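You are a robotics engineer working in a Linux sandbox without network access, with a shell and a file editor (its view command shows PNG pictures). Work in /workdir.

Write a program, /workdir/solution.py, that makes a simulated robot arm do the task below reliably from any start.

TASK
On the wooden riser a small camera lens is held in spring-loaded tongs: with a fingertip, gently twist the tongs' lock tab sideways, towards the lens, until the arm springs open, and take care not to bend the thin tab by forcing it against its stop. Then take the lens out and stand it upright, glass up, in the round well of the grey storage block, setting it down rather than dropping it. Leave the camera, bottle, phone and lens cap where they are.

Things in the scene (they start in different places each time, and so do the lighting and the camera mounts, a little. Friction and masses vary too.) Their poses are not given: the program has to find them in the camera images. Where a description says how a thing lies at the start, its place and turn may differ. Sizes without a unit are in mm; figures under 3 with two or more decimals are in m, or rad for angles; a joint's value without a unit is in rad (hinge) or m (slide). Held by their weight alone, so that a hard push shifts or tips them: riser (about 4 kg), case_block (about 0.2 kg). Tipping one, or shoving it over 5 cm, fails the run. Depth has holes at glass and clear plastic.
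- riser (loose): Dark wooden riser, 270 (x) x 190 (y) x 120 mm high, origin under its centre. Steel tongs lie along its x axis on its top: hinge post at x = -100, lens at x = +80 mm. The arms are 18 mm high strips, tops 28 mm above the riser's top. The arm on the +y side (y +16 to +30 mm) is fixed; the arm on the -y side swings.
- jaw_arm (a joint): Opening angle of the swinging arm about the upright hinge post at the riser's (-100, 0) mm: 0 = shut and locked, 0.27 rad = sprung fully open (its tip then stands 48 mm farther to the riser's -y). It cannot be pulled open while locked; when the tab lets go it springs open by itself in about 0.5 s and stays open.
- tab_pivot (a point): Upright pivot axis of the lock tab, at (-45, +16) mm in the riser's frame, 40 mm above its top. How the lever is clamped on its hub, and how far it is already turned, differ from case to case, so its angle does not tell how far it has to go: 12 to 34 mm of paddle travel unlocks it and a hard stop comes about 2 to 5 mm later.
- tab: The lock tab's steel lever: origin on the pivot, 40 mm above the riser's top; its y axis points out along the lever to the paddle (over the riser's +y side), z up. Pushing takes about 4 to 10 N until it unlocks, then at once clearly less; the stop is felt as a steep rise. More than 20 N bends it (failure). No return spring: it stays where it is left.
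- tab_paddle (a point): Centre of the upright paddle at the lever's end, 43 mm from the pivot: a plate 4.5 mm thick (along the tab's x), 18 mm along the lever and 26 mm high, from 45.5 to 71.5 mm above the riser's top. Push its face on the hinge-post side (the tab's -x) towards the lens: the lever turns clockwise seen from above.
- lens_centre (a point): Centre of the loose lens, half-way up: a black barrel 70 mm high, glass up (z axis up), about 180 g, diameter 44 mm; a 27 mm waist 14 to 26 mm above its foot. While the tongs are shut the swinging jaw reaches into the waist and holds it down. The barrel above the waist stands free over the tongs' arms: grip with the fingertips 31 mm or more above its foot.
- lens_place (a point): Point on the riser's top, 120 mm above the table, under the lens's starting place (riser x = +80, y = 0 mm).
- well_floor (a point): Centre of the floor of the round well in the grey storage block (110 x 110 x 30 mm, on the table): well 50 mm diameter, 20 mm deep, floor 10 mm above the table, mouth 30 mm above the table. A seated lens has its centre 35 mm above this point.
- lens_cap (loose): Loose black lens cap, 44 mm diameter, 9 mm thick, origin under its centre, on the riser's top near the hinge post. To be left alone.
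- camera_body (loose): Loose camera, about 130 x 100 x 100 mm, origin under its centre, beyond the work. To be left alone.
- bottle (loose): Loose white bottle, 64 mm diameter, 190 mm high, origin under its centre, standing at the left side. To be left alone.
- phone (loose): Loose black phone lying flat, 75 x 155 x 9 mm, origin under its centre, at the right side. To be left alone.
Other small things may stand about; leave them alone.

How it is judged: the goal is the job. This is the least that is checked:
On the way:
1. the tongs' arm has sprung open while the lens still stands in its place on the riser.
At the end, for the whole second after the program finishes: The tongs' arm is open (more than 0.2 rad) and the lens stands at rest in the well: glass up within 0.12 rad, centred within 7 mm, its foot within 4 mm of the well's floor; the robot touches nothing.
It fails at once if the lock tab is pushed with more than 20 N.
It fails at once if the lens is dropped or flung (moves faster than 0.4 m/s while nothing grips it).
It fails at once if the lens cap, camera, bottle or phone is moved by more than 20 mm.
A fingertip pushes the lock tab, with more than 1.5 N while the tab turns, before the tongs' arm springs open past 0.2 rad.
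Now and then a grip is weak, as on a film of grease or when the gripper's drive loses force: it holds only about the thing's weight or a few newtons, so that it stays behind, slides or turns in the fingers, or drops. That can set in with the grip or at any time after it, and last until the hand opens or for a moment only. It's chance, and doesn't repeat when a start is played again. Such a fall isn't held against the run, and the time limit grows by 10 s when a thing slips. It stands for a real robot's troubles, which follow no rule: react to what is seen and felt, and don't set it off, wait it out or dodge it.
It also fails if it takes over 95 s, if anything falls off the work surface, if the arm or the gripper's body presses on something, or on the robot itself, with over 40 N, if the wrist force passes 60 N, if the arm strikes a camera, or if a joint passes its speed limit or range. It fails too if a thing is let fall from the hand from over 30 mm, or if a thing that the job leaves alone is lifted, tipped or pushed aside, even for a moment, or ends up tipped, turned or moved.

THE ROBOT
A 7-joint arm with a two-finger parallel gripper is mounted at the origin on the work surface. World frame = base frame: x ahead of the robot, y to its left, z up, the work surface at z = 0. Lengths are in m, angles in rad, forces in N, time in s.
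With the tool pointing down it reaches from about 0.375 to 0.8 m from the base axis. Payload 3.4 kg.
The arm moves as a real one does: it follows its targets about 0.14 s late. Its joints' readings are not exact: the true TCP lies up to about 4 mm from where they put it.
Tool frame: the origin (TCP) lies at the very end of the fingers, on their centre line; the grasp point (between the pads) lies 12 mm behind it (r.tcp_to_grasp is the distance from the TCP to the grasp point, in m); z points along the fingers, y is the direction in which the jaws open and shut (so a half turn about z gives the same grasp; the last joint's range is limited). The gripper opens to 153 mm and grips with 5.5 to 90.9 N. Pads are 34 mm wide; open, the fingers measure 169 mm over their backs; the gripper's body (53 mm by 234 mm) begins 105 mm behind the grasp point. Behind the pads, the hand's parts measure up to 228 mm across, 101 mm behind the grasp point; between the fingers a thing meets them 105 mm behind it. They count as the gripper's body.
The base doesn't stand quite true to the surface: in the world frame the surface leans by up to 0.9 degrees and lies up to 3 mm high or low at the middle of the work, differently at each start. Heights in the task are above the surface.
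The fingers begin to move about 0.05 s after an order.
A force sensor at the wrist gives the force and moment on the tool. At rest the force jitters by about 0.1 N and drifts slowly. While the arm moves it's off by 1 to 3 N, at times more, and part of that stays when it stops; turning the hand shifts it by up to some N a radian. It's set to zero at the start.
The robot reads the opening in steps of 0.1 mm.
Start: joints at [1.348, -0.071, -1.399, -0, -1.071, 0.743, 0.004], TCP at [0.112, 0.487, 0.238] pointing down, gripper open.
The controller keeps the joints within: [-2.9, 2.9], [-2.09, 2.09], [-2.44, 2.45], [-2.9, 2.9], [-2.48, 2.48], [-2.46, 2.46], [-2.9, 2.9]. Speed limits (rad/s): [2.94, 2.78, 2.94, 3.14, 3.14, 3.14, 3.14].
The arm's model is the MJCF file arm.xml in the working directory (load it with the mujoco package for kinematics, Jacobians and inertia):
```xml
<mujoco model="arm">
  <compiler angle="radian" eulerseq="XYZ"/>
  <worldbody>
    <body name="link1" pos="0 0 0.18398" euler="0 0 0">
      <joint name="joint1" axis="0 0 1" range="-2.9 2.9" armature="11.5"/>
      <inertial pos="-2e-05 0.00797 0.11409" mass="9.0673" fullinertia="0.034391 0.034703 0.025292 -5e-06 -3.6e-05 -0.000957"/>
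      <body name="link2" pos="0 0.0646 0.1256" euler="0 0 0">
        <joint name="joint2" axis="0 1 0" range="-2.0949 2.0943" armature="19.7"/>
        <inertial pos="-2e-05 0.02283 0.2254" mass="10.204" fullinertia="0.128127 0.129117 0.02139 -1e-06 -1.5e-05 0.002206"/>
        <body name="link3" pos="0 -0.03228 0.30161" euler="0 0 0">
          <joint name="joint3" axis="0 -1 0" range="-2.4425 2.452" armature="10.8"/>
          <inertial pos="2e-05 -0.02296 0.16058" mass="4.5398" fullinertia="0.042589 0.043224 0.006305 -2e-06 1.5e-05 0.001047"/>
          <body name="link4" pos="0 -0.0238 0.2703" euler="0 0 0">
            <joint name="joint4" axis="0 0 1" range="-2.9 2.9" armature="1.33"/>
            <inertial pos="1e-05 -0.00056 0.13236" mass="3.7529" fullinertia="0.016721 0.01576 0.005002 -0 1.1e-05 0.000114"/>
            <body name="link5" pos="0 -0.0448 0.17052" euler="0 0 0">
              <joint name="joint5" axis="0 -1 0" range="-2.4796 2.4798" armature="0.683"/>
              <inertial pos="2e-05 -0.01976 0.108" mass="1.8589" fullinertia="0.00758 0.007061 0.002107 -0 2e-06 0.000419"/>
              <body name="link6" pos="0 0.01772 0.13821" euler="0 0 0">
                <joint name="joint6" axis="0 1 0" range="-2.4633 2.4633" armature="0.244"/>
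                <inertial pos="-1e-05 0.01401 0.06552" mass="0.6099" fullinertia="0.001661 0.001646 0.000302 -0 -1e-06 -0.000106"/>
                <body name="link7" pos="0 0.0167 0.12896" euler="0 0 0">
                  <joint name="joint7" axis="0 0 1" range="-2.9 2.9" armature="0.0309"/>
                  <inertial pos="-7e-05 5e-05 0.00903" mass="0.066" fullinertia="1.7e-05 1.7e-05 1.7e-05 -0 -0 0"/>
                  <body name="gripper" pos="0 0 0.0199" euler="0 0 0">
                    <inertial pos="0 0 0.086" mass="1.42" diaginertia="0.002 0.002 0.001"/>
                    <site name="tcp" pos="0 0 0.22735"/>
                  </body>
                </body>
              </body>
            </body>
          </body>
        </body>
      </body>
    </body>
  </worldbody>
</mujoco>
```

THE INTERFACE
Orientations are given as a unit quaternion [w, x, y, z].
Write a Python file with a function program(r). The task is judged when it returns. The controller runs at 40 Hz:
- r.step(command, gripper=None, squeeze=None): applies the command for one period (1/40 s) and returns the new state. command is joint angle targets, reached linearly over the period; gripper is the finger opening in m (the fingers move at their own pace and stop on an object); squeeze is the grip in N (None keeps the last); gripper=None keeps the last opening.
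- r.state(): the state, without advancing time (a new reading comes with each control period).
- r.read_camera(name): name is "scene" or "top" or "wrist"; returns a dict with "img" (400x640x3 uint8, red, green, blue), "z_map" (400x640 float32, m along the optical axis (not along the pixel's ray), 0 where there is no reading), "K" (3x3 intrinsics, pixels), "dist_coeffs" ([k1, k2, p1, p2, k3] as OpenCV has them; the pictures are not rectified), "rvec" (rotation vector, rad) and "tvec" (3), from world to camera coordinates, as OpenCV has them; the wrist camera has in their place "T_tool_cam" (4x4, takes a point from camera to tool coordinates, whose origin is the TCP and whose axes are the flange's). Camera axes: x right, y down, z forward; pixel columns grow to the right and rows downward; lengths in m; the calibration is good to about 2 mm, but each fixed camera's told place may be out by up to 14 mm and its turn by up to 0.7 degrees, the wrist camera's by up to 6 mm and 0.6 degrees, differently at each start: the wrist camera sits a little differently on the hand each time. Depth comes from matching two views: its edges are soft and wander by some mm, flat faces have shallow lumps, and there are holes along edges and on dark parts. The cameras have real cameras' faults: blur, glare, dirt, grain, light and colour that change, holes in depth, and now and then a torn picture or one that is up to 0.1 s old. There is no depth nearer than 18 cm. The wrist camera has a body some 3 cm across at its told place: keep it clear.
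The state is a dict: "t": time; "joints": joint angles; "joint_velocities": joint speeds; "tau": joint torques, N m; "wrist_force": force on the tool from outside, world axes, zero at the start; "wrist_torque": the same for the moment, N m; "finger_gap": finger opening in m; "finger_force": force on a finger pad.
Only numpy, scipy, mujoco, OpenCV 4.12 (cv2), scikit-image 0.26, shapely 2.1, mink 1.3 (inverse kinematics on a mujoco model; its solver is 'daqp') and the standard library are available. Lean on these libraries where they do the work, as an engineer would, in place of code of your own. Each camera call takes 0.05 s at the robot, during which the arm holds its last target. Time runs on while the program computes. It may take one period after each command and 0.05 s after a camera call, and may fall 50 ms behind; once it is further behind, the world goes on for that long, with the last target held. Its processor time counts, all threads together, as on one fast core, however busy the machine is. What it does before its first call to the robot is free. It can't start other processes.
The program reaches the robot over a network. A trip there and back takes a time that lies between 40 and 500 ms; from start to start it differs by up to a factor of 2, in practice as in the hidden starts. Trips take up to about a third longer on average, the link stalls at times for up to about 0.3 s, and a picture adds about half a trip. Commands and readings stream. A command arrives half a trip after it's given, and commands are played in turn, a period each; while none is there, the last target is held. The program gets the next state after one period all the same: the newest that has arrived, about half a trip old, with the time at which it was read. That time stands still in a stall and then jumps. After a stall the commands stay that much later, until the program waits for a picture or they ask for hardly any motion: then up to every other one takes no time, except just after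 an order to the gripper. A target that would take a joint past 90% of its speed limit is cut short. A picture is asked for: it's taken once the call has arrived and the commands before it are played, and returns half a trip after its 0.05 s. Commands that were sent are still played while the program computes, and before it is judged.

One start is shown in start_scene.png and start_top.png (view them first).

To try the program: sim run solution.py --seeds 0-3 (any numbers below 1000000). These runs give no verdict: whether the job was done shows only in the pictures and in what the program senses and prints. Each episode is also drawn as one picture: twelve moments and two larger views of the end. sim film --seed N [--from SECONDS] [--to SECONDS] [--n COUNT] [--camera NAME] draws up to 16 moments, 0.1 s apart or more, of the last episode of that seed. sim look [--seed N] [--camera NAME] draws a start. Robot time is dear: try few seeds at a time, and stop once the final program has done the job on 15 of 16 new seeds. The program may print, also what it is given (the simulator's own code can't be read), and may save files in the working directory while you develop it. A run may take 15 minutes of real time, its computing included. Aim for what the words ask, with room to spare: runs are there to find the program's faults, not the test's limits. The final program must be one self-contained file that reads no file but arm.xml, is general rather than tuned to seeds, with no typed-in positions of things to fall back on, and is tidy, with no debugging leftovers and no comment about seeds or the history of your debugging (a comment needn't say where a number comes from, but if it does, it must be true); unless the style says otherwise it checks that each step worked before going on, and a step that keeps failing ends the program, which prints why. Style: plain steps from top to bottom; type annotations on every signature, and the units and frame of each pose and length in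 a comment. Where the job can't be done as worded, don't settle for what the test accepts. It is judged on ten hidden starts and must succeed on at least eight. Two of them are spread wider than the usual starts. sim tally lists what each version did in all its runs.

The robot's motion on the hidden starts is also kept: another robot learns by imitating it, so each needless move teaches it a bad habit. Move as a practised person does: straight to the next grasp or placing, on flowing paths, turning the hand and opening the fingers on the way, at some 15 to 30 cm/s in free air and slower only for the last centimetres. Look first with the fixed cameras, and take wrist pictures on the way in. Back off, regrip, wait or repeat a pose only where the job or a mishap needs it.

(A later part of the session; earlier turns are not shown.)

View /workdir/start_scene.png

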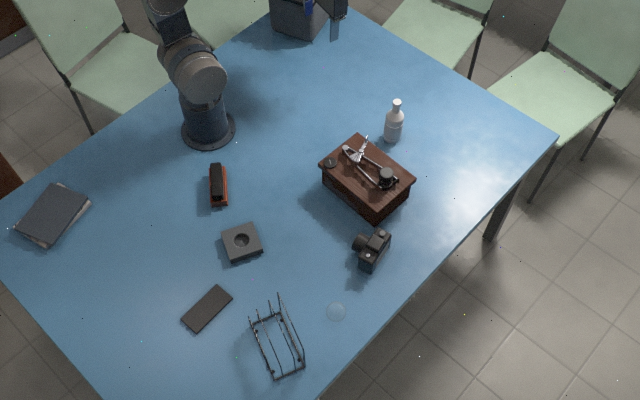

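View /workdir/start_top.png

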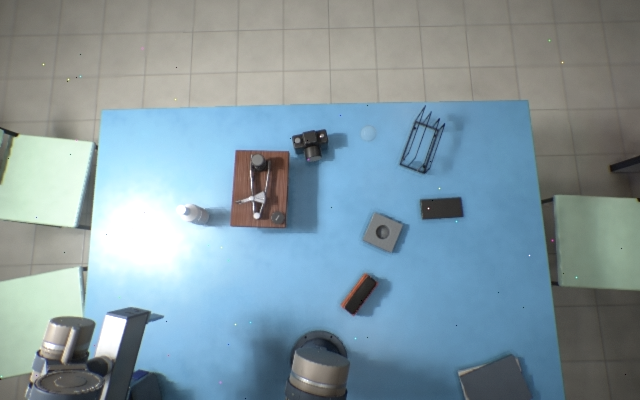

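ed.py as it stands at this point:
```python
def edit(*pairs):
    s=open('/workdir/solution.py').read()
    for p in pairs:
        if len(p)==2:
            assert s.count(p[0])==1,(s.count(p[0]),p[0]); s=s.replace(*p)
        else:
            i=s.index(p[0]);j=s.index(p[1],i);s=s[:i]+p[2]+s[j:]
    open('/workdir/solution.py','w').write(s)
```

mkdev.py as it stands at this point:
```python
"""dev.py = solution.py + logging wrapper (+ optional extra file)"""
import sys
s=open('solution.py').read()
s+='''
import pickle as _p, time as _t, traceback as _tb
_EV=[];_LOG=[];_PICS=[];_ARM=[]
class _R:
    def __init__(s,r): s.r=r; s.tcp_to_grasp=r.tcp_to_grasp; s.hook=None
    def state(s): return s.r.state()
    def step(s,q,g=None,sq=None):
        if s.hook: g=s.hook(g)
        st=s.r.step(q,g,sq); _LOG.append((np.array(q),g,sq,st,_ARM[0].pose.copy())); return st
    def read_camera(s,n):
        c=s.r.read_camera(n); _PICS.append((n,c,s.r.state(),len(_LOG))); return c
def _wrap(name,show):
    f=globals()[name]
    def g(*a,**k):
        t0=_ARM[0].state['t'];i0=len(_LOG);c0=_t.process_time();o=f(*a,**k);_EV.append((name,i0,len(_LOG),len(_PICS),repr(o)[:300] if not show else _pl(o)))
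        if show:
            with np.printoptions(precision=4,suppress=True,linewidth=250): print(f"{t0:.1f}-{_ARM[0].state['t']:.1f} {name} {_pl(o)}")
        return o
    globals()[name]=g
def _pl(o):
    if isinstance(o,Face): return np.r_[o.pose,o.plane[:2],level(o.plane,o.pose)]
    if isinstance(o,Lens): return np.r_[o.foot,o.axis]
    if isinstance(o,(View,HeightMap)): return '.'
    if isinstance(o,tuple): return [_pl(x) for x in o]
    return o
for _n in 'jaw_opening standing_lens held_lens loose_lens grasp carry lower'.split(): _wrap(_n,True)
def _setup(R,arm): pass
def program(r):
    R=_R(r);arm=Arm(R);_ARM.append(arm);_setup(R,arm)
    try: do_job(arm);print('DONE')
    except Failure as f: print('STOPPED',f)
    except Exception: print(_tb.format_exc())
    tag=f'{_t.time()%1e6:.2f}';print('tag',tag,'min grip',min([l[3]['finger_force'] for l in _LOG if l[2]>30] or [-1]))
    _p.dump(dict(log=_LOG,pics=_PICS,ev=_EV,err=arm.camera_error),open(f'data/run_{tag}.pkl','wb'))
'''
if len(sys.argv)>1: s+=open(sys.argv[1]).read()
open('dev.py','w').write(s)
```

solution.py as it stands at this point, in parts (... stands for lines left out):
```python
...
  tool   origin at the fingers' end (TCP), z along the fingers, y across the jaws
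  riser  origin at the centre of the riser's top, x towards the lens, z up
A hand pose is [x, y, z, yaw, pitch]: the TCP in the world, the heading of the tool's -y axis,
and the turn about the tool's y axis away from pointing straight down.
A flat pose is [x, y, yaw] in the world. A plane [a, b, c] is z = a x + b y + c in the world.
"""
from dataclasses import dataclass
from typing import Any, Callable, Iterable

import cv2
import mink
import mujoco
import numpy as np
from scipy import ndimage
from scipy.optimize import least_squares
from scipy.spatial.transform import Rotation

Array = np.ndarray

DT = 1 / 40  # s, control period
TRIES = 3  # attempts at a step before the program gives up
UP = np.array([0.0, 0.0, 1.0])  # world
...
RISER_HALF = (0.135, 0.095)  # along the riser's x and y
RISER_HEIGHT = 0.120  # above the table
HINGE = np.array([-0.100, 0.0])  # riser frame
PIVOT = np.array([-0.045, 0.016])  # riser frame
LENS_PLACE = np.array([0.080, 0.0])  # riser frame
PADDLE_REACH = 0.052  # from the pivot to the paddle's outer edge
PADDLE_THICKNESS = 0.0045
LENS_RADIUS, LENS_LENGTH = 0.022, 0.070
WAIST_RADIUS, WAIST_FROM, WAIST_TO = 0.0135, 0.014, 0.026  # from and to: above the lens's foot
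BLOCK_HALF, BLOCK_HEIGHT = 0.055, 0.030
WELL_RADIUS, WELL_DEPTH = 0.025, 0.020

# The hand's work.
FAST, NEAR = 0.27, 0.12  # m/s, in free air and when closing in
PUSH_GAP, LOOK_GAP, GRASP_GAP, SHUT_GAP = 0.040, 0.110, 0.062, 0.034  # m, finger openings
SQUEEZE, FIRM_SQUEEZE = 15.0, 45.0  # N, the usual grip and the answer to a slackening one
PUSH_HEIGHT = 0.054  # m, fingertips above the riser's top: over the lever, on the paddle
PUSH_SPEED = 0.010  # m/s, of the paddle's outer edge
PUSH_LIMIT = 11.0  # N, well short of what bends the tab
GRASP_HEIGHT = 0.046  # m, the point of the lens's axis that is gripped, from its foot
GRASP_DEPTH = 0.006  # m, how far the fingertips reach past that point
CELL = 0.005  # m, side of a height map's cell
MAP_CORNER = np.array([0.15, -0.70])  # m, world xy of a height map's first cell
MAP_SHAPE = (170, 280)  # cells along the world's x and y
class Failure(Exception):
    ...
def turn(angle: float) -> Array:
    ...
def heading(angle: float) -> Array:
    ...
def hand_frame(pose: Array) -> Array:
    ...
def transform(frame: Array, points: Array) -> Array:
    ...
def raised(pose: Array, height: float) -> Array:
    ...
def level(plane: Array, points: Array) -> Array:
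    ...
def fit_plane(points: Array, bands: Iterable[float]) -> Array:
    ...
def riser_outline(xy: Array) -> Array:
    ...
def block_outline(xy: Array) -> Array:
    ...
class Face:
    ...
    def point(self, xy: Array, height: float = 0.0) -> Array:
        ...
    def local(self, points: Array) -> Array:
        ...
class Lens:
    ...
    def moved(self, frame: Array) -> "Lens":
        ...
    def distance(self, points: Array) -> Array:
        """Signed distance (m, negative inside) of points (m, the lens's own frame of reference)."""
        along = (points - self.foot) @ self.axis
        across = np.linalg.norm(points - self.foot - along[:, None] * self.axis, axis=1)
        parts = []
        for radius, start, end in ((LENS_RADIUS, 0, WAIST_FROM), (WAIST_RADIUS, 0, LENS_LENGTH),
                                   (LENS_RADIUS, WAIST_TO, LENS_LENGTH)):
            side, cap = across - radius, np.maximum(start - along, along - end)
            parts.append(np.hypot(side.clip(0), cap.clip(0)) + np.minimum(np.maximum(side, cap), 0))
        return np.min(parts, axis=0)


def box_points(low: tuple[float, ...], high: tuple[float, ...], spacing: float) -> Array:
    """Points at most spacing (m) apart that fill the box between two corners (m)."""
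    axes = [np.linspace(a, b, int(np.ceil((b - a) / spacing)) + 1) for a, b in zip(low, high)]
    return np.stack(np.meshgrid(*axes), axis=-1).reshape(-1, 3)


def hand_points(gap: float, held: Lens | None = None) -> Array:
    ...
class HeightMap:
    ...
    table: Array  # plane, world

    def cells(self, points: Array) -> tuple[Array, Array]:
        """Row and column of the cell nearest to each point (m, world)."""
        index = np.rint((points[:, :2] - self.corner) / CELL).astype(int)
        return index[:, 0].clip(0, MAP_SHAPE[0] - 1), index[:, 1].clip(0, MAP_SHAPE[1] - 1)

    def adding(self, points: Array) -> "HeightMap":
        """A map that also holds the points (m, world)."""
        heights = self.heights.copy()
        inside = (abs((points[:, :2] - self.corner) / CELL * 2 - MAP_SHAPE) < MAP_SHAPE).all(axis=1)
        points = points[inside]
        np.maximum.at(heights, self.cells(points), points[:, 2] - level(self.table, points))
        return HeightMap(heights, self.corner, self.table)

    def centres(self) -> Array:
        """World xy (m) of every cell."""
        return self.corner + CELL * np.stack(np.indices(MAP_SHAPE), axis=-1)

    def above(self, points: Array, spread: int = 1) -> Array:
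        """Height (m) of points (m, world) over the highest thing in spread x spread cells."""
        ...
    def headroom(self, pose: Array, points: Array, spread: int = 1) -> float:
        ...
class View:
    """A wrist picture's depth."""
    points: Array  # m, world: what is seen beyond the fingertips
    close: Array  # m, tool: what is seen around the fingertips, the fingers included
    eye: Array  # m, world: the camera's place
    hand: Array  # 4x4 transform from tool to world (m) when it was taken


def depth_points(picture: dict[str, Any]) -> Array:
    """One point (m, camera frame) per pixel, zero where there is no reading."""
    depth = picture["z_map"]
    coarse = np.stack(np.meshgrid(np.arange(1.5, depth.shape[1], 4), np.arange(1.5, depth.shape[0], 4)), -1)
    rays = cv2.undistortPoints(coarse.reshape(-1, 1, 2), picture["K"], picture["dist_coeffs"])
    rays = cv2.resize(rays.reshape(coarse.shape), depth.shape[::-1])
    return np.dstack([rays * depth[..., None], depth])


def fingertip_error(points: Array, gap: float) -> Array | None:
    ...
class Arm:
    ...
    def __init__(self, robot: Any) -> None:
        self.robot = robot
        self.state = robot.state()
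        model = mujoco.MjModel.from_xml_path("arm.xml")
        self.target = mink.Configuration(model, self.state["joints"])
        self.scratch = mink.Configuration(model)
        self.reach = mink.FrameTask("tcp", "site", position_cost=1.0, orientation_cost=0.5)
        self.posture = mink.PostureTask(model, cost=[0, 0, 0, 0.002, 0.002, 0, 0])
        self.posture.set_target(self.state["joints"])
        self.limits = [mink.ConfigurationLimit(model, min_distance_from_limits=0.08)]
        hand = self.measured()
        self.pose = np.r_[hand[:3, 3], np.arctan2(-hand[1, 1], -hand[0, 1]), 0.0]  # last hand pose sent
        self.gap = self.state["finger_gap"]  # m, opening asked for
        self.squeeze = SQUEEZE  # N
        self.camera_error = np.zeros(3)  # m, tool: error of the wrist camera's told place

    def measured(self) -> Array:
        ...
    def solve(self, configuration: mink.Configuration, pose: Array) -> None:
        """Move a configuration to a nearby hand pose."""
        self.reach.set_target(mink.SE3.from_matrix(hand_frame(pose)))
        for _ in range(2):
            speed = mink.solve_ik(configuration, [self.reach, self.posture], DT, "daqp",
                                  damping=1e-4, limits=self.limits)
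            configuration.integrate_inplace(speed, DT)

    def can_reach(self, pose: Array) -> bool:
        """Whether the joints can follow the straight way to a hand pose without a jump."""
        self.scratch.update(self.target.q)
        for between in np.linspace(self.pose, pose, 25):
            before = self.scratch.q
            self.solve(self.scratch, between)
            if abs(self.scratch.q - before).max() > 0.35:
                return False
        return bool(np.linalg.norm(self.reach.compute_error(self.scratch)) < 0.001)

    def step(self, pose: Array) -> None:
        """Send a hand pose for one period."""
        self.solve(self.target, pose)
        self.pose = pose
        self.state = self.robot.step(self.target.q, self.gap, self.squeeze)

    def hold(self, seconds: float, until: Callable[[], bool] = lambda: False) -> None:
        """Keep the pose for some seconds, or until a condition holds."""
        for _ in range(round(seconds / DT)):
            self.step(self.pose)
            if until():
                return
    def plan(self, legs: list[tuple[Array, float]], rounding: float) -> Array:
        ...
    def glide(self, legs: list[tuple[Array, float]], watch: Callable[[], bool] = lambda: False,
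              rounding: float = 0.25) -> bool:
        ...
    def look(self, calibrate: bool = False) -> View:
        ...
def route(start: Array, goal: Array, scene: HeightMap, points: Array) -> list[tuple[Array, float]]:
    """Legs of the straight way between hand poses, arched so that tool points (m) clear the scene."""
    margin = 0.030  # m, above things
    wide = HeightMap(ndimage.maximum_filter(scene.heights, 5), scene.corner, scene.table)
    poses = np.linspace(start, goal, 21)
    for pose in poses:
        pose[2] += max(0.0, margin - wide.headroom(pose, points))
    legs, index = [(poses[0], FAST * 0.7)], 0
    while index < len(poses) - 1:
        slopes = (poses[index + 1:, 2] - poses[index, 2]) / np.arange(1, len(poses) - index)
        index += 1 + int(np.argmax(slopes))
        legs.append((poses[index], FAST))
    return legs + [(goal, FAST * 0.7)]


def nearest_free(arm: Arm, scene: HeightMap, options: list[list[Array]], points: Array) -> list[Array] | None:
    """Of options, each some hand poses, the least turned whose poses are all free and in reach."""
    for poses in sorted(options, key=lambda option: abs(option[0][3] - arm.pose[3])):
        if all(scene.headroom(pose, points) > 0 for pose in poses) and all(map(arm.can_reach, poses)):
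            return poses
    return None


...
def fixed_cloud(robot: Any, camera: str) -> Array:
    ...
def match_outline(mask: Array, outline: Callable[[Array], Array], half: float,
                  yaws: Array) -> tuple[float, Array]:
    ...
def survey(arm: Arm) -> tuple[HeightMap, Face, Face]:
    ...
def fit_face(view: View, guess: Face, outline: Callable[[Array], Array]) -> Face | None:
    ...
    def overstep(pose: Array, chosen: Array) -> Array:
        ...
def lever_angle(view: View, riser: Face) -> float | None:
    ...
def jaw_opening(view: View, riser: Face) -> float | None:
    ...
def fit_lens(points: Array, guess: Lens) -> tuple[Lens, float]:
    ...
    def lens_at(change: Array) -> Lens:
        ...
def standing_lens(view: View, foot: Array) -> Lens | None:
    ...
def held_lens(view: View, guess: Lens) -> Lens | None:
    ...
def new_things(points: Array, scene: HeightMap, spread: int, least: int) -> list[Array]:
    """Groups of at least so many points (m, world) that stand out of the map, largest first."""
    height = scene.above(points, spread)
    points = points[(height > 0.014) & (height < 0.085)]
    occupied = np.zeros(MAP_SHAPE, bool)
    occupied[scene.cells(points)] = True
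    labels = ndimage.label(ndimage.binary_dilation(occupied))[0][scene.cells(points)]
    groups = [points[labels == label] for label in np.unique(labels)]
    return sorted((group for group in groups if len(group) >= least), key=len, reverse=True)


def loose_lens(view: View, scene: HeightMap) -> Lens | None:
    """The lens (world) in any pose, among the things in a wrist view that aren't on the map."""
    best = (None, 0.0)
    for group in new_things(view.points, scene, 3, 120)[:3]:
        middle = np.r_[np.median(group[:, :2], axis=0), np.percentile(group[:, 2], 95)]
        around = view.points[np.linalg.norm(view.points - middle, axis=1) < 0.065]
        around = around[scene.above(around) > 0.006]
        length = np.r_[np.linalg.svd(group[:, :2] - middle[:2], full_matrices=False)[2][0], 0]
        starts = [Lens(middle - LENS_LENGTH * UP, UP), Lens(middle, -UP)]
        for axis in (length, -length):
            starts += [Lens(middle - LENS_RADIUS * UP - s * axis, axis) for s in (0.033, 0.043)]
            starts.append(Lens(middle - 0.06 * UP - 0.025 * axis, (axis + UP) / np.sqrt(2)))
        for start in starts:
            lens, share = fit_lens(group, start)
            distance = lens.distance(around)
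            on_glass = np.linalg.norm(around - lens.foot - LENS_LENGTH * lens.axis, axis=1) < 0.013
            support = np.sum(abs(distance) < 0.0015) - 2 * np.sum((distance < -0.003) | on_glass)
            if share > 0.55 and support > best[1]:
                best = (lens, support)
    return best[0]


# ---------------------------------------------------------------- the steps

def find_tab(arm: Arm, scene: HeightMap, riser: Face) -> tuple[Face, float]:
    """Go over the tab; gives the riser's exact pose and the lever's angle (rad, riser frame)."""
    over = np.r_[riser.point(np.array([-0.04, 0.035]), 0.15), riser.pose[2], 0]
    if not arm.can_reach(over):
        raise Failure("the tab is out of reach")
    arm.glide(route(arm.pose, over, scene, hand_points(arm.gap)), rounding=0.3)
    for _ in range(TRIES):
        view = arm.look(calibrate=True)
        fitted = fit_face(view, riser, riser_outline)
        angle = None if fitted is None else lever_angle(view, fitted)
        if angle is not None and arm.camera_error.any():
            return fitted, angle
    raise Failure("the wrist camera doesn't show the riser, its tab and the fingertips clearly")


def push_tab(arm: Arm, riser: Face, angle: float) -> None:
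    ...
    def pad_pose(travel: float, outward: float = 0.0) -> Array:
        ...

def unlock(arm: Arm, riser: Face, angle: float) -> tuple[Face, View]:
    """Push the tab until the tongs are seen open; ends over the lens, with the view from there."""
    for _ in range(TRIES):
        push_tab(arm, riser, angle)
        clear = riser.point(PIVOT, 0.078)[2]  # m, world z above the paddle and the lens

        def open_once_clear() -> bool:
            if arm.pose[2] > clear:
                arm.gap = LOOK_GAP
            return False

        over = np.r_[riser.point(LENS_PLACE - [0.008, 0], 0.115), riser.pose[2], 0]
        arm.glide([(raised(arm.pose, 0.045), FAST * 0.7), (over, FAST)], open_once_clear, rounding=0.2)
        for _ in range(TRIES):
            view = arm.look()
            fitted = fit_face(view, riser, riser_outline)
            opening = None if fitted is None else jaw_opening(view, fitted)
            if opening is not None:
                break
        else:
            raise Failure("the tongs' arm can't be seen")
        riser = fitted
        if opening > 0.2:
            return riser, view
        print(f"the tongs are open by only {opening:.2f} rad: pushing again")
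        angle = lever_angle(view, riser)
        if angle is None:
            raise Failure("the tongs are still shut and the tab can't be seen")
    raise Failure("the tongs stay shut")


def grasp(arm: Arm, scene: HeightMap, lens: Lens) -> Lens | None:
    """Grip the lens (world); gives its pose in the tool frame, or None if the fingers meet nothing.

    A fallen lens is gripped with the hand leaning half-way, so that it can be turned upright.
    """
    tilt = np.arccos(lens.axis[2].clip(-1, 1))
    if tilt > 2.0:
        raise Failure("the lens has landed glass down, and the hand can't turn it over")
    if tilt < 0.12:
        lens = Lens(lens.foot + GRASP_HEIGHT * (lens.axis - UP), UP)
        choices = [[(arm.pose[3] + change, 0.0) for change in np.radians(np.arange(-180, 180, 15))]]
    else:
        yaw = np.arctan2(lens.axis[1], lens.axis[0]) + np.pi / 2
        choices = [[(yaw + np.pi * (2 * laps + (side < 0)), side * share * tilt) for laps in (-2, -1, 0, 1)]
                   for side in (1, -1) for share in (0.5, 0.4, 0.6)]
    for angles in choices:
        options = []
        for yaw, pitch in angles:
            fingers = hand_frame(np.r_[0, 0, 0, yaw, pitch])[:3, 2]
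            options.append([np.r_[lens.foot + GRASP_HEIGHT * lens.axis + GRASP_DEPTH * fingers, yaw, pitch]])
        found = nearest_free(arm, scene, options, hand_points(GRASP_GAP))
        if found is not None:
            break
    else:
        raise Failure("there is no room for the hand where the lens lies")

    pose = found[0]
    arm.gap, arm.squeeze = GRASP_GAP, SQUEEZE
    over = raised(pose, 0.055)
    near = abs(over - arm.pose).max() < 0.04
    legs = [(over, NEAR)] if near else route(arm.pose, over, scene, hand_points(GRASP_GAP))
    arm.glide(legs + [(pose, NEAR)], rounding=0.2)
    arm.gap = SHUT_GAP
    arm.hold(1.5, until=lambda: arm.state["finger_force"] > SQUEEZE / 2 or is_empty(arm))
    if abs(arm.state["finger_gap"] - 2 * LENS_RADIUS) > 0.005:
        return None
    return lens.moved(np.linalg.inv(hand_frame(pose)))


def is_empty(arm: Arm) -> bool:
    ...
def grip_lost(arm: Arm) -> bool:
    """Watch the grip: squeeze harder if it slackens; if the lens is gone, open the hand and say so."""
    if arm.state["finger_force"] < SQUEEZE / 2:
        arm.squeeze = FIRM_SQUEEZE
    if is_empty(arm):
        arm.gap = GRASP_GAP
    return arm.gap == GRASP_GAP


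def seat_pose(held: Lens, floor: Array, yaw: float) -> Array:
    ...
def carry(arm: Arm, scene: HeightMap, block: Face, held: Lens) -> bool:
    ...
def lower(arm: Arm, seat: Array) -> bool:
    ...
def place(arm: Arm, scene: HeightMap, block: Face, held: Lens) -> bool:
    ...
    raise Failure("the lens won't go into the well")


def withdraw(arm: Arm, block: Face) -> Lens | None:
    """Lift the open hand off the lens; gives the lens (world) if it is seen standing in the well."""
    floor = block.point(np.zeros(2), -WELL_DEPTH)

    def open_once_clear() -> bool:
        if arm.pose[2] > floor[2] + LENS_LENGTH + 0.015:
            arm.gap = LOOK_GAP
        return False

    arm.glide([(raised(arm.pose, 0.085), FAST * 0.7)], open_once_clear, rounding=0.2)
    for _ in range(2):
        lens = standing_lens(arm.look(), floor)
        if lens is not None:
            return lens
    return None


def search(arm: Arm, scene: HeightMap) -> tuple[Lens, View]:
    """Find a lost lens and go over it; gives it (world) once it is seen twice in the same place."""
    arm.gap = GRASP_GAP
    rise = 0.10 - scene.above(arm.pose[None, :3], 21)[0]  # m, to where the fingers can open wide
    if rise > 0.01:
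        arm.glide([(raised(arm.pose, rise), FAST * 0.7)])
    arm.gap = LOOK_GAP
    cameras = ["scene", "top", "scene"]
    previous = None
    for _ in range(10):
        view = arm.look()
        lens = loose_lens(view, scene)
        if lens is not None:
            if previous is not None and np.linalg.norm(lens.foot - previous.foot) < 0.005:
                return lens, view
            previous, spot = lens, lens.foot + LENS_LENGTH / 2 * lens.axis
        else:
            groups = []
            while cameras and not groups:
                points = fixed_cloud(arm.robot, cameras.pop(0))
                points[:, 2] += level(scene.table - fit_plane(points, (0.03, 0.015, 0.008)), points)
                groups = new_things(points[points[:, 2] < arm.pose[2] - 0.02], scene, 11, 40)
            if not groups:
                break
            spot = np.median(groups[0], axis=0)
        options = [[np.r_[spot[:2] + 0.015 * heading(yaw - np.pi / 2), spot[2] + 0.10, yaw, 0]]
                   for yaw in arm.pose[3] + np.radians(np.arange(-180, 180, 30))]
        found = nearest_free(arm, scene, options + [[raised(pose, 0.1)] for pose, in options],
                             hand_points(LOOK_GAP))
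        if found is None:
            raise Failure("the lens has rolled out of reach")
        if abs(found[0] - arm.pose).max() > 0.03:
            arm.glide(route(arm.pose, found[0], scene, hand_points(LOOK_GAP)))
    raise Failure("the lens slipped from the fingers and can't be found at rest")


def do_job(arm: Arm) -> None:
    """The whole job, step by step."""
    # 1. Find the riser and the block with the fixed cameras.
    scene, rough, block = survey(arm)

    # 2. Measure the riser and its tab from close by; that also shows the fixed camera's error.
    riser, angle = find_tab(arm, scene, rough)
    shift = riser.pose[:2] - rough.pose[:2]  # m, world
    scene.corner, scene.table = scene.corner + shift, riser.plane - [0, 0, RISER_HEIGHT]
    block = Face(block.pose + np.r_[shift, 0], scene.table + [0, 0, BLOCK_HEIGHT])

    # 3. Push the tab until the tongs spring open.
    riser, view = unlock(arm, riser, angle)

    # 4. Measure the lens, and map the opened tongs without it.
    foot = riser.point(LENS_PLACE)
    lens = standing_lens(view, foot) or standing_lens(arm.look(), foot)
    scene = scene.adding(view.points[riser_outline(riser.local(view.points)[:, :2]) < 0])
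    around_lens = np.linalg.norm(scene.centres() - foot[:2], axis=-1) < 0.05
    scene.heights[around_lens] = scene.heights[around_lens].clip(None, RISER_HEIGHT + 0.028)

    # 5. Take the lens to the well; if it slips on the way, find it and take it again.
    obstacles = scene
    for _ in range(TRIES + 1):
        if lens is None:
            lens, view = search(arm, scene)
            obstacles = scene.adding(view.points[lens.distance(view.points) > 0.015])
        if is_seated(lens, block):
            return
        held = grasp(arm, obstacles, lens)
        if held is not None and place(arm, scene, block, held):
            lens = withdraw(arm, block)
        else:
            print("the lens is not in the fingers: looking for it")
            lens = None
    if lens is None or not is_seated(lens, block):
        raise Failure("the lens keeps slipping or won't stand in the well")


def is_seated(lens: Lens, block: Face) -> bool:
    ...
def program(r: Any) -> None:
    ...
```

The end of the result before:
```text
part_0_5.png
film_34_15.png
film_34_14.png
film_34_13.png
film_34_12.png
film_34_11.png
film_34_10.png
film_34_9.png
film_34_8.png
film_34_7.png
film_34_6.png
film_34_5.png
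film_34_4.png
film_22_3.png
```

```bash
cd /workdir; python - <<'E'
from ed import edit
edit(
("from scipy.spatial.transform","from scipy.spatial import KDTree\nfrom scipy.spatial.transform"),
("Callable, Iterable","Callable, Iterable, Iterator"),
("PUSH_GAP, LOOK_GAP,","BASE_CLEARANCE = 0.33  # m, the least distance of the TCP and the wrist from the base's axis\nPUSH_GAP, LOOK_GAP,"),
("def box_points(",'''    def flank(self, eye: Array) -> Array:
        """Points (m) on the barrel's and the foot's sides that face eye (m, the same frame)."""
        across = np.linalg.svd(self.axis[None])[2][1:]
        normals = heading(np.linspace(0, 2 * np.pi, 32, endpoint=False)).T @ across
        sight = (eye - self.foot) / np.linalg.norm(eye - self.foot)
        normals = normals[normals @ sight > 0.5 * (normals @ sight).max()]
        along = np.arange(0.030, LENS_LENGTH, 0.004)
        along = along if self.axis[2] > 0.9 else np.r_[0.003, 0.007, 0.011, along]
        return (self.foot + along[:, None, None] * self.axis + LENS_RADIUS * normals).reshape(-1, 3)


def box_points('''),
("        return np.min(parts, axis=0)\n\n\n","        return np.min(parts, axis=0)\n\n"),
("    def adding(","    def centres(",'''    def covers(self, points: Array) -> Array:
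        """Which of the points (m, world) lie over the map."""
        index = (points[:, :2] - self.corner) / CELL
        return ((index > 0) & (index < MAP_SHAPE)).all(axis=1)

    def adding(self, points: Array) -> "HeightMap":
        """A map that also holds the points (m, world)."""
        heights, points = self.heights.copy(), points[self.covers(points)]
        np.maximum.at(heights, self.cells(points), points[:, 2] - level(self.table, points))
        return HeightMap(heights, self.corner, self.table)

'''),
("def depth_points(",'''def way(start: Array, goal: Array) -> Array:
    """Hand poses along the straight way between two, bowed outwards where it passes near the base."""
    poses = np.linspace(start, goal, 25)
    radius = np.linalg.norm(poses[:, :2], axis=1, keepdims=True)
    poses[:, :2] *= np.maximum(1, BASE_CLEARANCE / radius)
    return poses


def depth_points('''),
('''        """Whether the joints can follow the straight way to a hand pose without a jump."""
''','''        """Whether a hand pose is clear of the base and the joints get there without a jump."""
        tip_and_wrist = transform(hand_frame(pose), np.array([[0, 0, 0], [0, 0, -0.37]]))  # m, world
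        if np.linalg.norm(tip_and_wrist[:, :2], axis=1).min() < BASE_CLEARANCE:
            return False
'''),
("np.linspace(self.pose, pose, 25)","way(self.pose, pose)"),
("        self.camera_error = np.zeros(3)","        self.held_at = self.pose[:3]  # m, world: the TCP when the lens was last felt in the fingers\n        self.camera_error = np.zeros(3)"),
("    poses = np.linspace(start, goal, 21)","def nearest_free",'''    poses = way(start, goal)
    lowest = np.array([pose[2] + max(0.0, margin - wide.headroom(pose, points)) for pose in poses])
    bends = [0]  # of a string pulled taut over the lowest heights allowed
    while bends[-1] < len(poses) - 1:
        rises = lowest[bends[-1] + 1:] - lowest[bends[-1]]
        bends.append(bends[-1] + 1 + int(np.argmax(rises / np.arange(1, len(rises) + 1))))
    poses[:, 2] = np.interp(range(len(poses)), bends, lowest[bends])
    return [(poses[0], FAST * 0.7)] + [(pose, FAST) for pose in poses[1:]] + [(goal, FAST * 0.7)]


'''),
("    points = points[(height > 0.014) & (height < 0.085)]","    points = points[(height > 0.014) & (height < 0.085) & scene.covers(points)]"),
("def loose_lens(","# ---------------------------------------------------------------- the steps",'''def loose_lens(view: View, scene: HeightMap) -> Lens | None:
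    """The lens (world) in any pose, among the things in a wrist view that aren't on the map."""
    best = (None, 0.0)
    for group in new_things(view.points, scene, 3, 120)[:4]:
        middle = np.r_[np.median(group[:, :2], axis=0), np.percentile(group[:, 2], 95)]
        around = view.points[np.linalg.norm(view.points - middle, axis=1) < 0.09]
        tree = KDTree(around)
        length = np.r_[np.linalg.svd(group[:, :2] - middle[:2], full_matrices=False)[2][0], 0]
        starts = [Lens(middle - LENS_LENGTH * UP, UP), Lens(middle, -UP)]
        for axis in (length, -length):
            starts += [Lens(middle - LENS_RADIUS * UP - s * axis, axis) for s in (0.033, 0.043)]
            starts.append(Lens(middle - 0.06 * UP - 0.025 * axis, (axis + UP) / np.sqrt(2)))
        for start in starts:
            lens, share = fit_lens(group, start)
            if share < 0.6:
                continue
            # The real lens shows its whole flank, and gives no readings inside it or on its glass.
            flank_seen = np.mean(tree.query(lens.flank(view.eye))[0] < 0.0025)
            distance = lens.distance(around)
            on_glass = np.linalg.norm(around - lens.foot - LENS_LENGTH * lens.axis, axis=1) < 0.013
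            agree, differ = np.sum(abs(distance) < 0.0015), np.sum((distance < -0.003) | on_glass)
            score = flank_seen * (agree - 2 * differ) / agree
            if score > max(best[1], 0.45):
                best = (lens, score)
    return best[0]


'''),
('''        arm.squeeze = FIRM_SQUEEZE
''','''        arm.squeeze = FIRM_SQUEEZE
    if arm.state["finger_force"] > 1.0:
        arm.held_at = arm.measured()[:3, 3]
'''),
("    arm.gap = SHUT_GAP\n","    arm.gap, arm.held_at = SHUT_GAP, pose[:3]\n"),
("def search(","def do_job(",'''def likely_spots(arm: Arm, scene: HeightMap) -> Iterator[Array]:
    """Where (m, world) to look for a lost lens: where it was last held, then at anything new."""
    lost_at = arm.held_at
    yield lost_at
    for camera, spread in (("top", 3), ("scene", 11), ("top", 3)):
        points = fixed_cloud(arm.robot, camera)
        points[:, 2] += level(scene.table - fit_plane(points, (0.03, 0.015, 0.008)), points)
        if camera == "top":
            points[:, :2] += scene.corner - MAP_CORNER
        robot = points[points[:, 2] > arm.pose[2] - 0.01]
        points = points[points[:, 2] < arm.pose[2] - 0.02]
        spots = [np.median(group, axis=0) for group in new_things(points, scene, spread, 50)]
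        yield from sorted(spots, key=lambda spot: np.linalg.norm(spot - lost_at))[:2]
    yield lost_at


def look_at(arm: Arm, scene: HeightMap, spot: Array) -> View | None:
    """Go over spot (m, world) and take a wrist picture. None if it is out of reach."""
    ground = spot[2] - scene.above(spot[None], 7)[0]  # m, world z of what is under the spot
    for height in (max(ground + 0.09, 0.17), 0.27):
        options = [[np.r_[spot[:2] + 0.015 * heading(yaw - np.pi / 2), height, yaw, 0]]
                   for yaw in arm.pose[3] + np.radians(np.arange(-180, 180, 30))]
        found = nearest_free(arm, scene, options, hand_points(LOOK_GAP))
        if found is None:
            continue
        if abs(found[0] - arm.pose).max() > 0.02:
            arm.glide(route(arm.pose, found[0], scene, hand_points(LOOK_GAP)), opener(arm, height - 0.02))
        arm.gap = LOOK_GAP
        return arm.look()
    return None


def search(arm: Arm, scene: HeightMap) -> tuple[Lens, View]:
    """Find a lost lens; gives it (world), at rest and seen from close by, and that view."""
    arm.gap = GRASP_GAP
    for spot in likely_spots(arm, scene):
        previous = None
        for _ in range(8):
            view = look_at(arm, scene, spot)
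            lens = None if view is None else loose_lens(view, scene)
            if lens is None:
                break
            centre = lens.foot + LENS_LENGTH / 2 * lens.axis
            stands_here = lens.axis[2] > np.cos(0.12) and np.linalg.norm((centre - spot)[:2]) < 0.03
            if stands_here or (previous is not None and np.linalg.norm(lens.foot - previous.foot) < 0.004):
                return lens, view
            previous, spot = lens, centre
    raise Failure("the lens slipped from the fingers and can't be found at rest within reach")


'''),
("        robot = points[points[:, 2] > arm.pose[2] - 0.01]\n",""),
("def find_tab(",'''def opener(arm: Arm, clear: float) -> Callable[[], bool]:
    """A watch for Arm.glide that opens the fingers for a picture once the TCP is above clear (m, world z)."""
    def watch() -> bool:
        if arm.pose[2] > clear:
            arm.gap = LOOK_GAP
        return False
    return watch


def find_tab('''),
('''
        def open_once_clear() -> bool:
            if arm.pose[2] > clear:
                arm.gap = LOOK_GAP
            return False

''',''),
("(over, FAST)], open_once_clear,","(over, FAST)], opener(arm, clear),"),
('''
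    def open_once_clear() -> bool:
        if arm.pose[2] > floor[2] + LENS_LENGTH + 0.015:
            arm.gap = LOOK_GAP
        return False

''',''),
("open_once_clear, rounding=0.2)","opener(arm, floor[2] + LENS_LENGTH + 0.015), rounding=0.2)"),
)
s=open('mkdev.py').read()
s=s.replace("def _setup(R,arm): pass","""_SC=[];_ll=loose_lens
def loose_lens(v,sc):
    _SC.append((v,sc));o=_ll(v,sc);_p.dump((v.__dict__,sc.__dict__,None if o is None else o.__dict__,_ARM[0].robot and _PICS[-1][1]['img']),open(f'data/ll_{_t.time()%1e6:.2f}.pkl','wb'));return o
def _setup(R,arm): pass""")
open('mkdev.py','w').write(s)
E
cat > x_drop.py <<'E'

def _setup(R,arm):
    rng=np.random.default_rng();st={'n':0,'at':int(rng.uniform(50,95))}
    def hook(g):
        if g==SHUT_GAP and arm.state['finger_force']>5 or st['n']>=st['at']: st['n']+=1
        if st['at']<=st['n']<st['at']+4: return 0.05
        return g
    R.hook=hook
E
python mkdev.py x_drop.py; sim run dev.py --seeds 5,16 | grep -v drawn
```

```text
seed 5: ran (18.22 s, 0.77 s of it while the program computed)
  peaks (forces smoothed over 0.04 s; joint_speed as a share of its limit): {'wrist_N': 6.75, 'joint_speed': 0.3}
  printed:
    9.5-9.5 jaw_opening 0.2634712197632003
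    9.5-9.5 standing_lens [ 0.6212 -0.3078  0.114  -0.0036 -0.0384  0.9993]
    9.5-11.0 grasp [ 0.    0.    0.04 -0.    0.   -1.  ]
    11.0-13.3 carry False
    the lens is not in the fingers: looking for it
    14.9-14.9 loose_lens [ 0.5574  0.0244  0.0198 -0.8707  0.4918  0.0088]
    16.5-16.5 loose_lens [ 0.5558  0.0238  0.0202 -0.8683  0.4961  0.0013]
    STOPPED there is no room for the hand where the lens lies
    tag 215650.06 min grip 0.0
seed 16: ran (22.03 s, 0.79 s of it while the program computed)
  peaks (forces smoothed over 0.04 s; joint_speed as a share of its limit): {'wrist_N': 6.54, 'joint_speed': 0.46}
  printed:
    9.8-9.8 jaw_opening 0.26371393077604915
    9.8-9.8 standing_lens [ 0.7112 -0.1149  0.1222 -0.009  -0.0134  0.9999]
    9.8-11.2 grasp [ 0.    0.    0.04  0.    0.   -1.  ]
    11.2-13.3 carry True
    13.8-13.8 held_lens [ 0.0014 -0.0001  0.0397 -0.0215  0.0038 -0.9998]
    13.8-14.2 lower False
    the lens is not in the fingers: looking for it
    15.4-15.4 loose_lens [ 0.503   0.0616  0.0337 -0.2628  0.8855  0.3833]
    16.8-16.8 loose_lens [ 0.5037  0.0611  0.0351 -0.2667  0.8837  0.3848]
    16.8-20.6 grasp [-0.0451  0.     -0.0148  0.9814  0.      0.1918]
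    STOPPED there is no room for the hand at the well
    tag 215662.72 min grip 0.0
2 run
```

```bash
cd /workdir; cat > vl.py <<'E'
import glob,pickle,sys,cv2,numpy as np
fs=sorted(glob.glob('data/ll_*'))[-int(sys.argv[1]):];I=[]
for f in fs:
    v,sc,o,im=pickle.load(open(f,'rb'));im=im[...,::-1].copy();cv2.putText(im,f[8:]+str(None if o is None else o['axis'].round(2)),(5,390),0,.6,(0,0,255),2);I.append(im)
while len(I)%3:I.append(I[0]*0)
cv2.imwrite('m.png',np.vstack([np.hstack(I[i:i+3]) for i in range(0,len(I),3)]))
E
python vl.py 4; ls -t pics | head -2
```

View /workdir/m.png

```text
film_36_16.png
film_36_5.png
```

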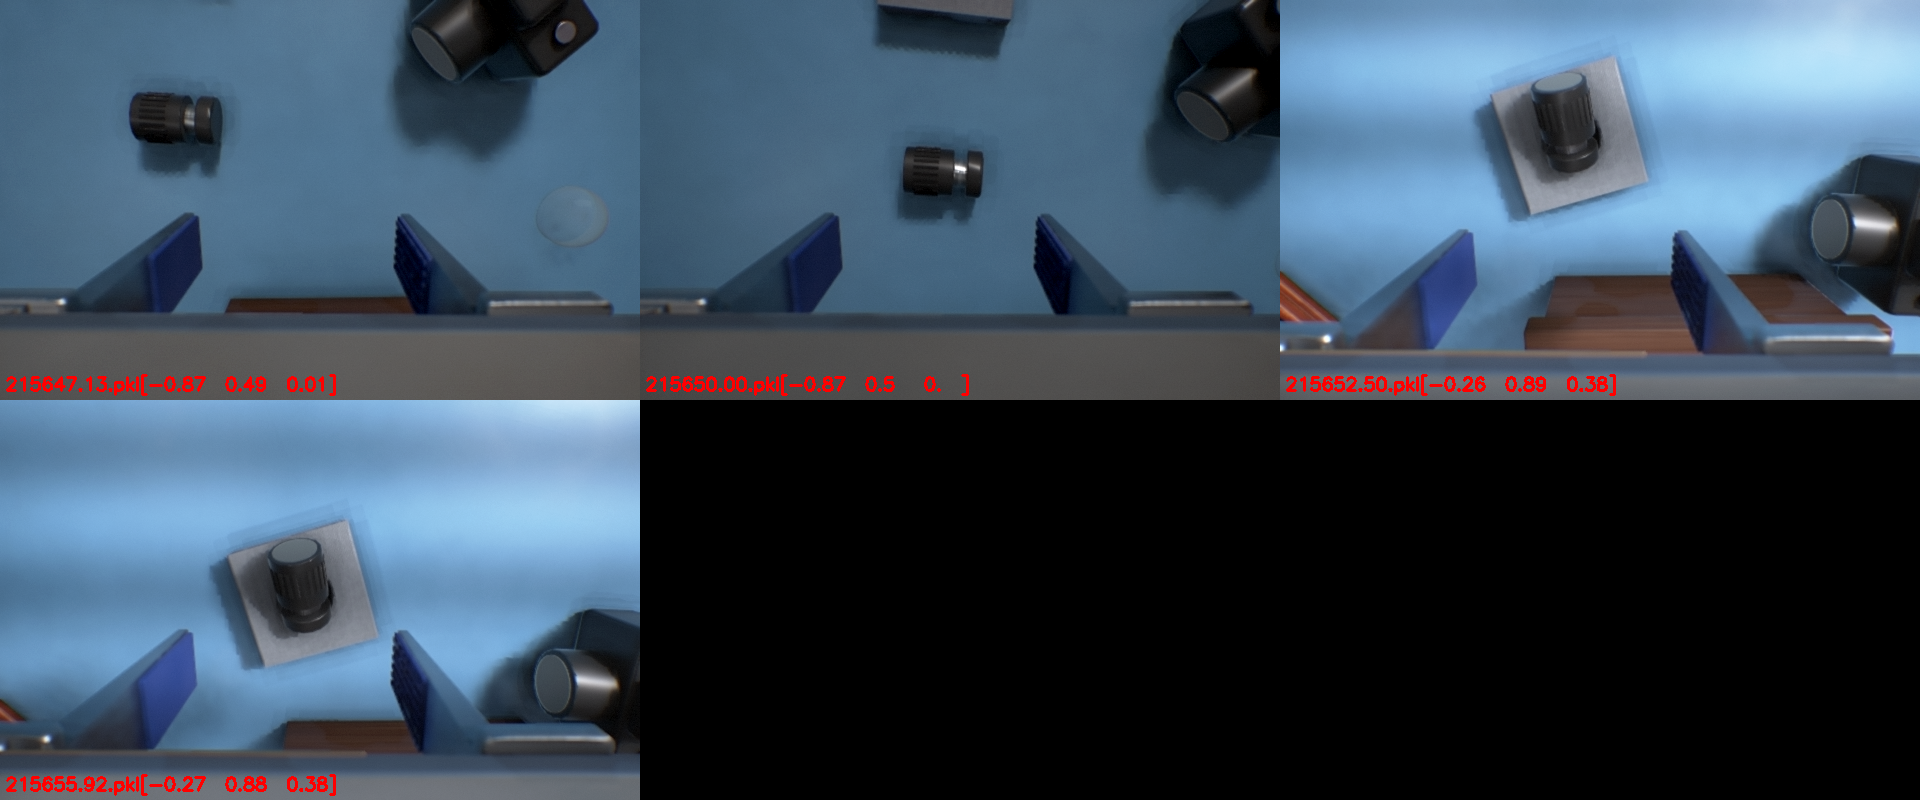

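```bash
cd /workdir; python - <<'E'
from ed import edit
edit(
("side * share * tilt) for laps","-side * share * tilt) for laps"),
("for share in (0.5, 0.4, 0.6)]","for share in (0.5, 0.4, 0.6, 0.3)]"),
("the least distance of the TCP and the wrist from","the least distance of the TCP from"),
("    def can_reach(","    def step(",'''    def can_reach(self, pose: Array) -> bool:
        """Whether the joints get to a hand pose without a jump, the hand keeping clear of the arm."""
        if np.linalg.norm(pose[:2]) < BASE_CLEARANCE:
            return False
        hand = box_points((-0.10, -0.12, -0.23), (0.03, 0.12, 0), 0.06)  # m, tool
        self.scratch.update(self.target.q)
        for between in way(self.pose, pose):
            before = self.scratch.q
            self.solve(self.scratch, between)
            joints = self.scratch.data.xpos[:6]  # m, world: the base and the first five links' origins
            links = np.linspace(joints[:-1], joints[1:], 7).reshape(-1, 3)
            clearance = KDTree(links).query(transform(hand_frame(between), hand))[0].min()
            if abs(self.scratch.q - before).max() > 0.4 or clearance < 0.11:
                return False
        return bool(np.linalg.norm(self.reach.compute_error(self.scratch)) < 0.001)

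'''))
E
python mkdev.py x_drop.py; sim run dev.py --seeds 5,16,17,18 | grep -v drawn
```

```text
seed 5: ran (29.25 s, 0.79 s of it while the program computed)
  peaks (forces smoothed over 0.04 s; joint_speed as a share of its limit): {'wrist_N': 6.99, 'joint_speed': 0.89}
  printed:
    9.6-9.6 jaw_opening 0.2611050990180698
    9.6-9.6 standing_lens [ 0.6207 -0.3082  0.1139  0.009  -0.0278  0.9996]
    9.6-11.1 grasp [ 0.    0.    0.04  0.    0.   -1.  ]
    11.1-13.6 carry False
    the lens is not in the fingers: looking for it
    15.2-15.2 loose_lens [ 0.5538  0.0776  0.0205 -0.8981  0.4397  0.0046]
    16.7-16.7 loose_lens [ 0.5525  0.0771  0.0205 -0.9002  0.4355  0.0031]
    16.7-19.4 grasp [-0.0325  0.      0.0266  0.706   0.     -0.7082]
    19.4-22.7 carry True
    23.2-23.2 held_lens [-0.029   0.      0.0261  0.7012 -0.0021 -0.713 ]
    23.2-26.2 lower True
    27.8-27.8 standing_lens [ 0.6154  0.2096  0.012  -0.0218  0.0087  0.9997]
    DONE
    tag 215749.57 min grip 0.0
seed 16: ran (29.16 s, 1.09 s of it while the program computed)
  peaks (forces smoothed over 0.04 s; joint_speed as a share of its limit): {'wrist_N': 7.8, 'joint_speed': 0.67}
  printed:
    9.7-9.7 jaw_opening 0.26460312324897234
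    9.7-9.7 standing_lens [ 0.7099 -0.1152  0.1222 -0.0012 -0.0113  0.9999]
    9.7-11.2 grasp [-0.    0.    0.04 -0.    0.   -1.  ]
    11.2-13.2 carry True
    13.7-13.7 held_lens [ 0.0014 -0.0002  0.0397 -0.0187  0.001  -0.9998]
    13.7-14.3 lower False
    the lens is not in the fingers: looking for it
    15.5-15.5 loose_lens [ 0.4991  0.0609  0.0339 -0.1093  0.9114  0.3967]
    16.9-16.9 loose_lens [ 0.5001  0.0613  0.0349 -0.1203  0.9075  0.4025]
    16.9-20.7 grasp [-0.0251 -0.      0.0325  0.5466 -0.     -0.8374]
    20.7-23.4 carry True
    23.8-23.8 held_lens [-0.0199 -0.0015  0.0326  0.5367  0.0237 -0.8435]
    23.8-26.2 lower True
    27.8-27.8 standing_lens [ 0.499   0.0804  0.0113 -0.0221  0.0177  0.9996]
    DONE
    tag 215752.44 min grip 0.0
seed 17: ran (27.67 s, 1.19 s of it while the program computed)
  peaks (forces smoothed over 0.04 s; joint_speed as a share of its limit): {'wrist_N': 6.92, 'joint_speed': 0.67}
  printed:
    9.6-9.6 jaw_opening 0.2686358807934176
    9.6-9.6 standing_lens [ 0.6257  0.1054  0.1211 -0.0091 -0.0403  0.9991]
    9.6-11.0 grasp [ 0.   -0.    0.04 -0.    0.   -1.  ]
    11.0-13.1 carry True
    the lens is not in the fingers: looking for it
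    14.5-14.5 loose_lens [ 0.4859 -0.1911  0.0267  0.1758  0.8566  0.485 ]
    15.7-15.7 loose_lens [ 0.4874 -0.1917  0.0286  0.1709  0.864   0.4737]
    15.7-19.8 grasp [-0.0236 -0.      0.0335  0.513   0.     -0.8584]
    19.8-22.3 carry True
    22.7-22.7 held_lens [-0.0192 -0.0008  0.0334  0.4946  0.0146 -0.869 ]
    22.7-24.9 lower True
    26.3-26.3 standing_lens [ 0.4901 -0.1744  0.0075 -0.007   0.0061  1.    ]
    DONE
    tag 215756.28 min grip 0.0
seed 18: ran (28.53 s, 1.33 s of it while the program computed)
  peaks (forces smoothed over 0.04 s; joint_speed as a share of its limit): {'wrist_N': 6.65, 'joint_speed': 0.38}
  printed:
    9.7-9.7 jaw_opening 0.2675337069444125
    9.7-9.7 standing_lens [ 0.6057 -0.1773  0.1217 -0.0159 -0.022   0.9996]
    9.7-11.2 grasp [ 0.    0.    0.04  0.    0.   -1.  ]
    11.2-12.1 carry False
    the lens is not in the fingers: looking for it
    13.2-13.2 loose_lens [ 0.6038 -0.1767  0.1226 -0.0153 -0.0144  0.9998]
    13.2-14.9 grasp [ 0.    0.    0.04  0.    0.   -1.  ]
    14.9-16.5 carry False
    the lens is not in the fingers: looking for it
    18.1-18.1 loose_lens [ 0.5578 -0.107   0.1216 -0.0218 -0.0044  0.9998]
    19.3-19.3 loose_lens [ 0.5586 -0.1072  0.1225 -0.021  -0.0181  0.9996]
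    19.3-21.0 grasp [ 0.    0.    0.04  0.    0.   -1.  ]
    21.0-23.0 carry True
    23.4-23.4 held_lens [ 0.0004 -0.0002  0.0406 -0.0049  0.0059 -1.    ]
    23.4-25.7 lower True
    27.1-27.1 standing_lens [ 0.4251  0.1249  0.0093 -0.0129 -0.0149  0.9998]
    DONE
    tag 215777.69 min grip 0.0
4 run
```

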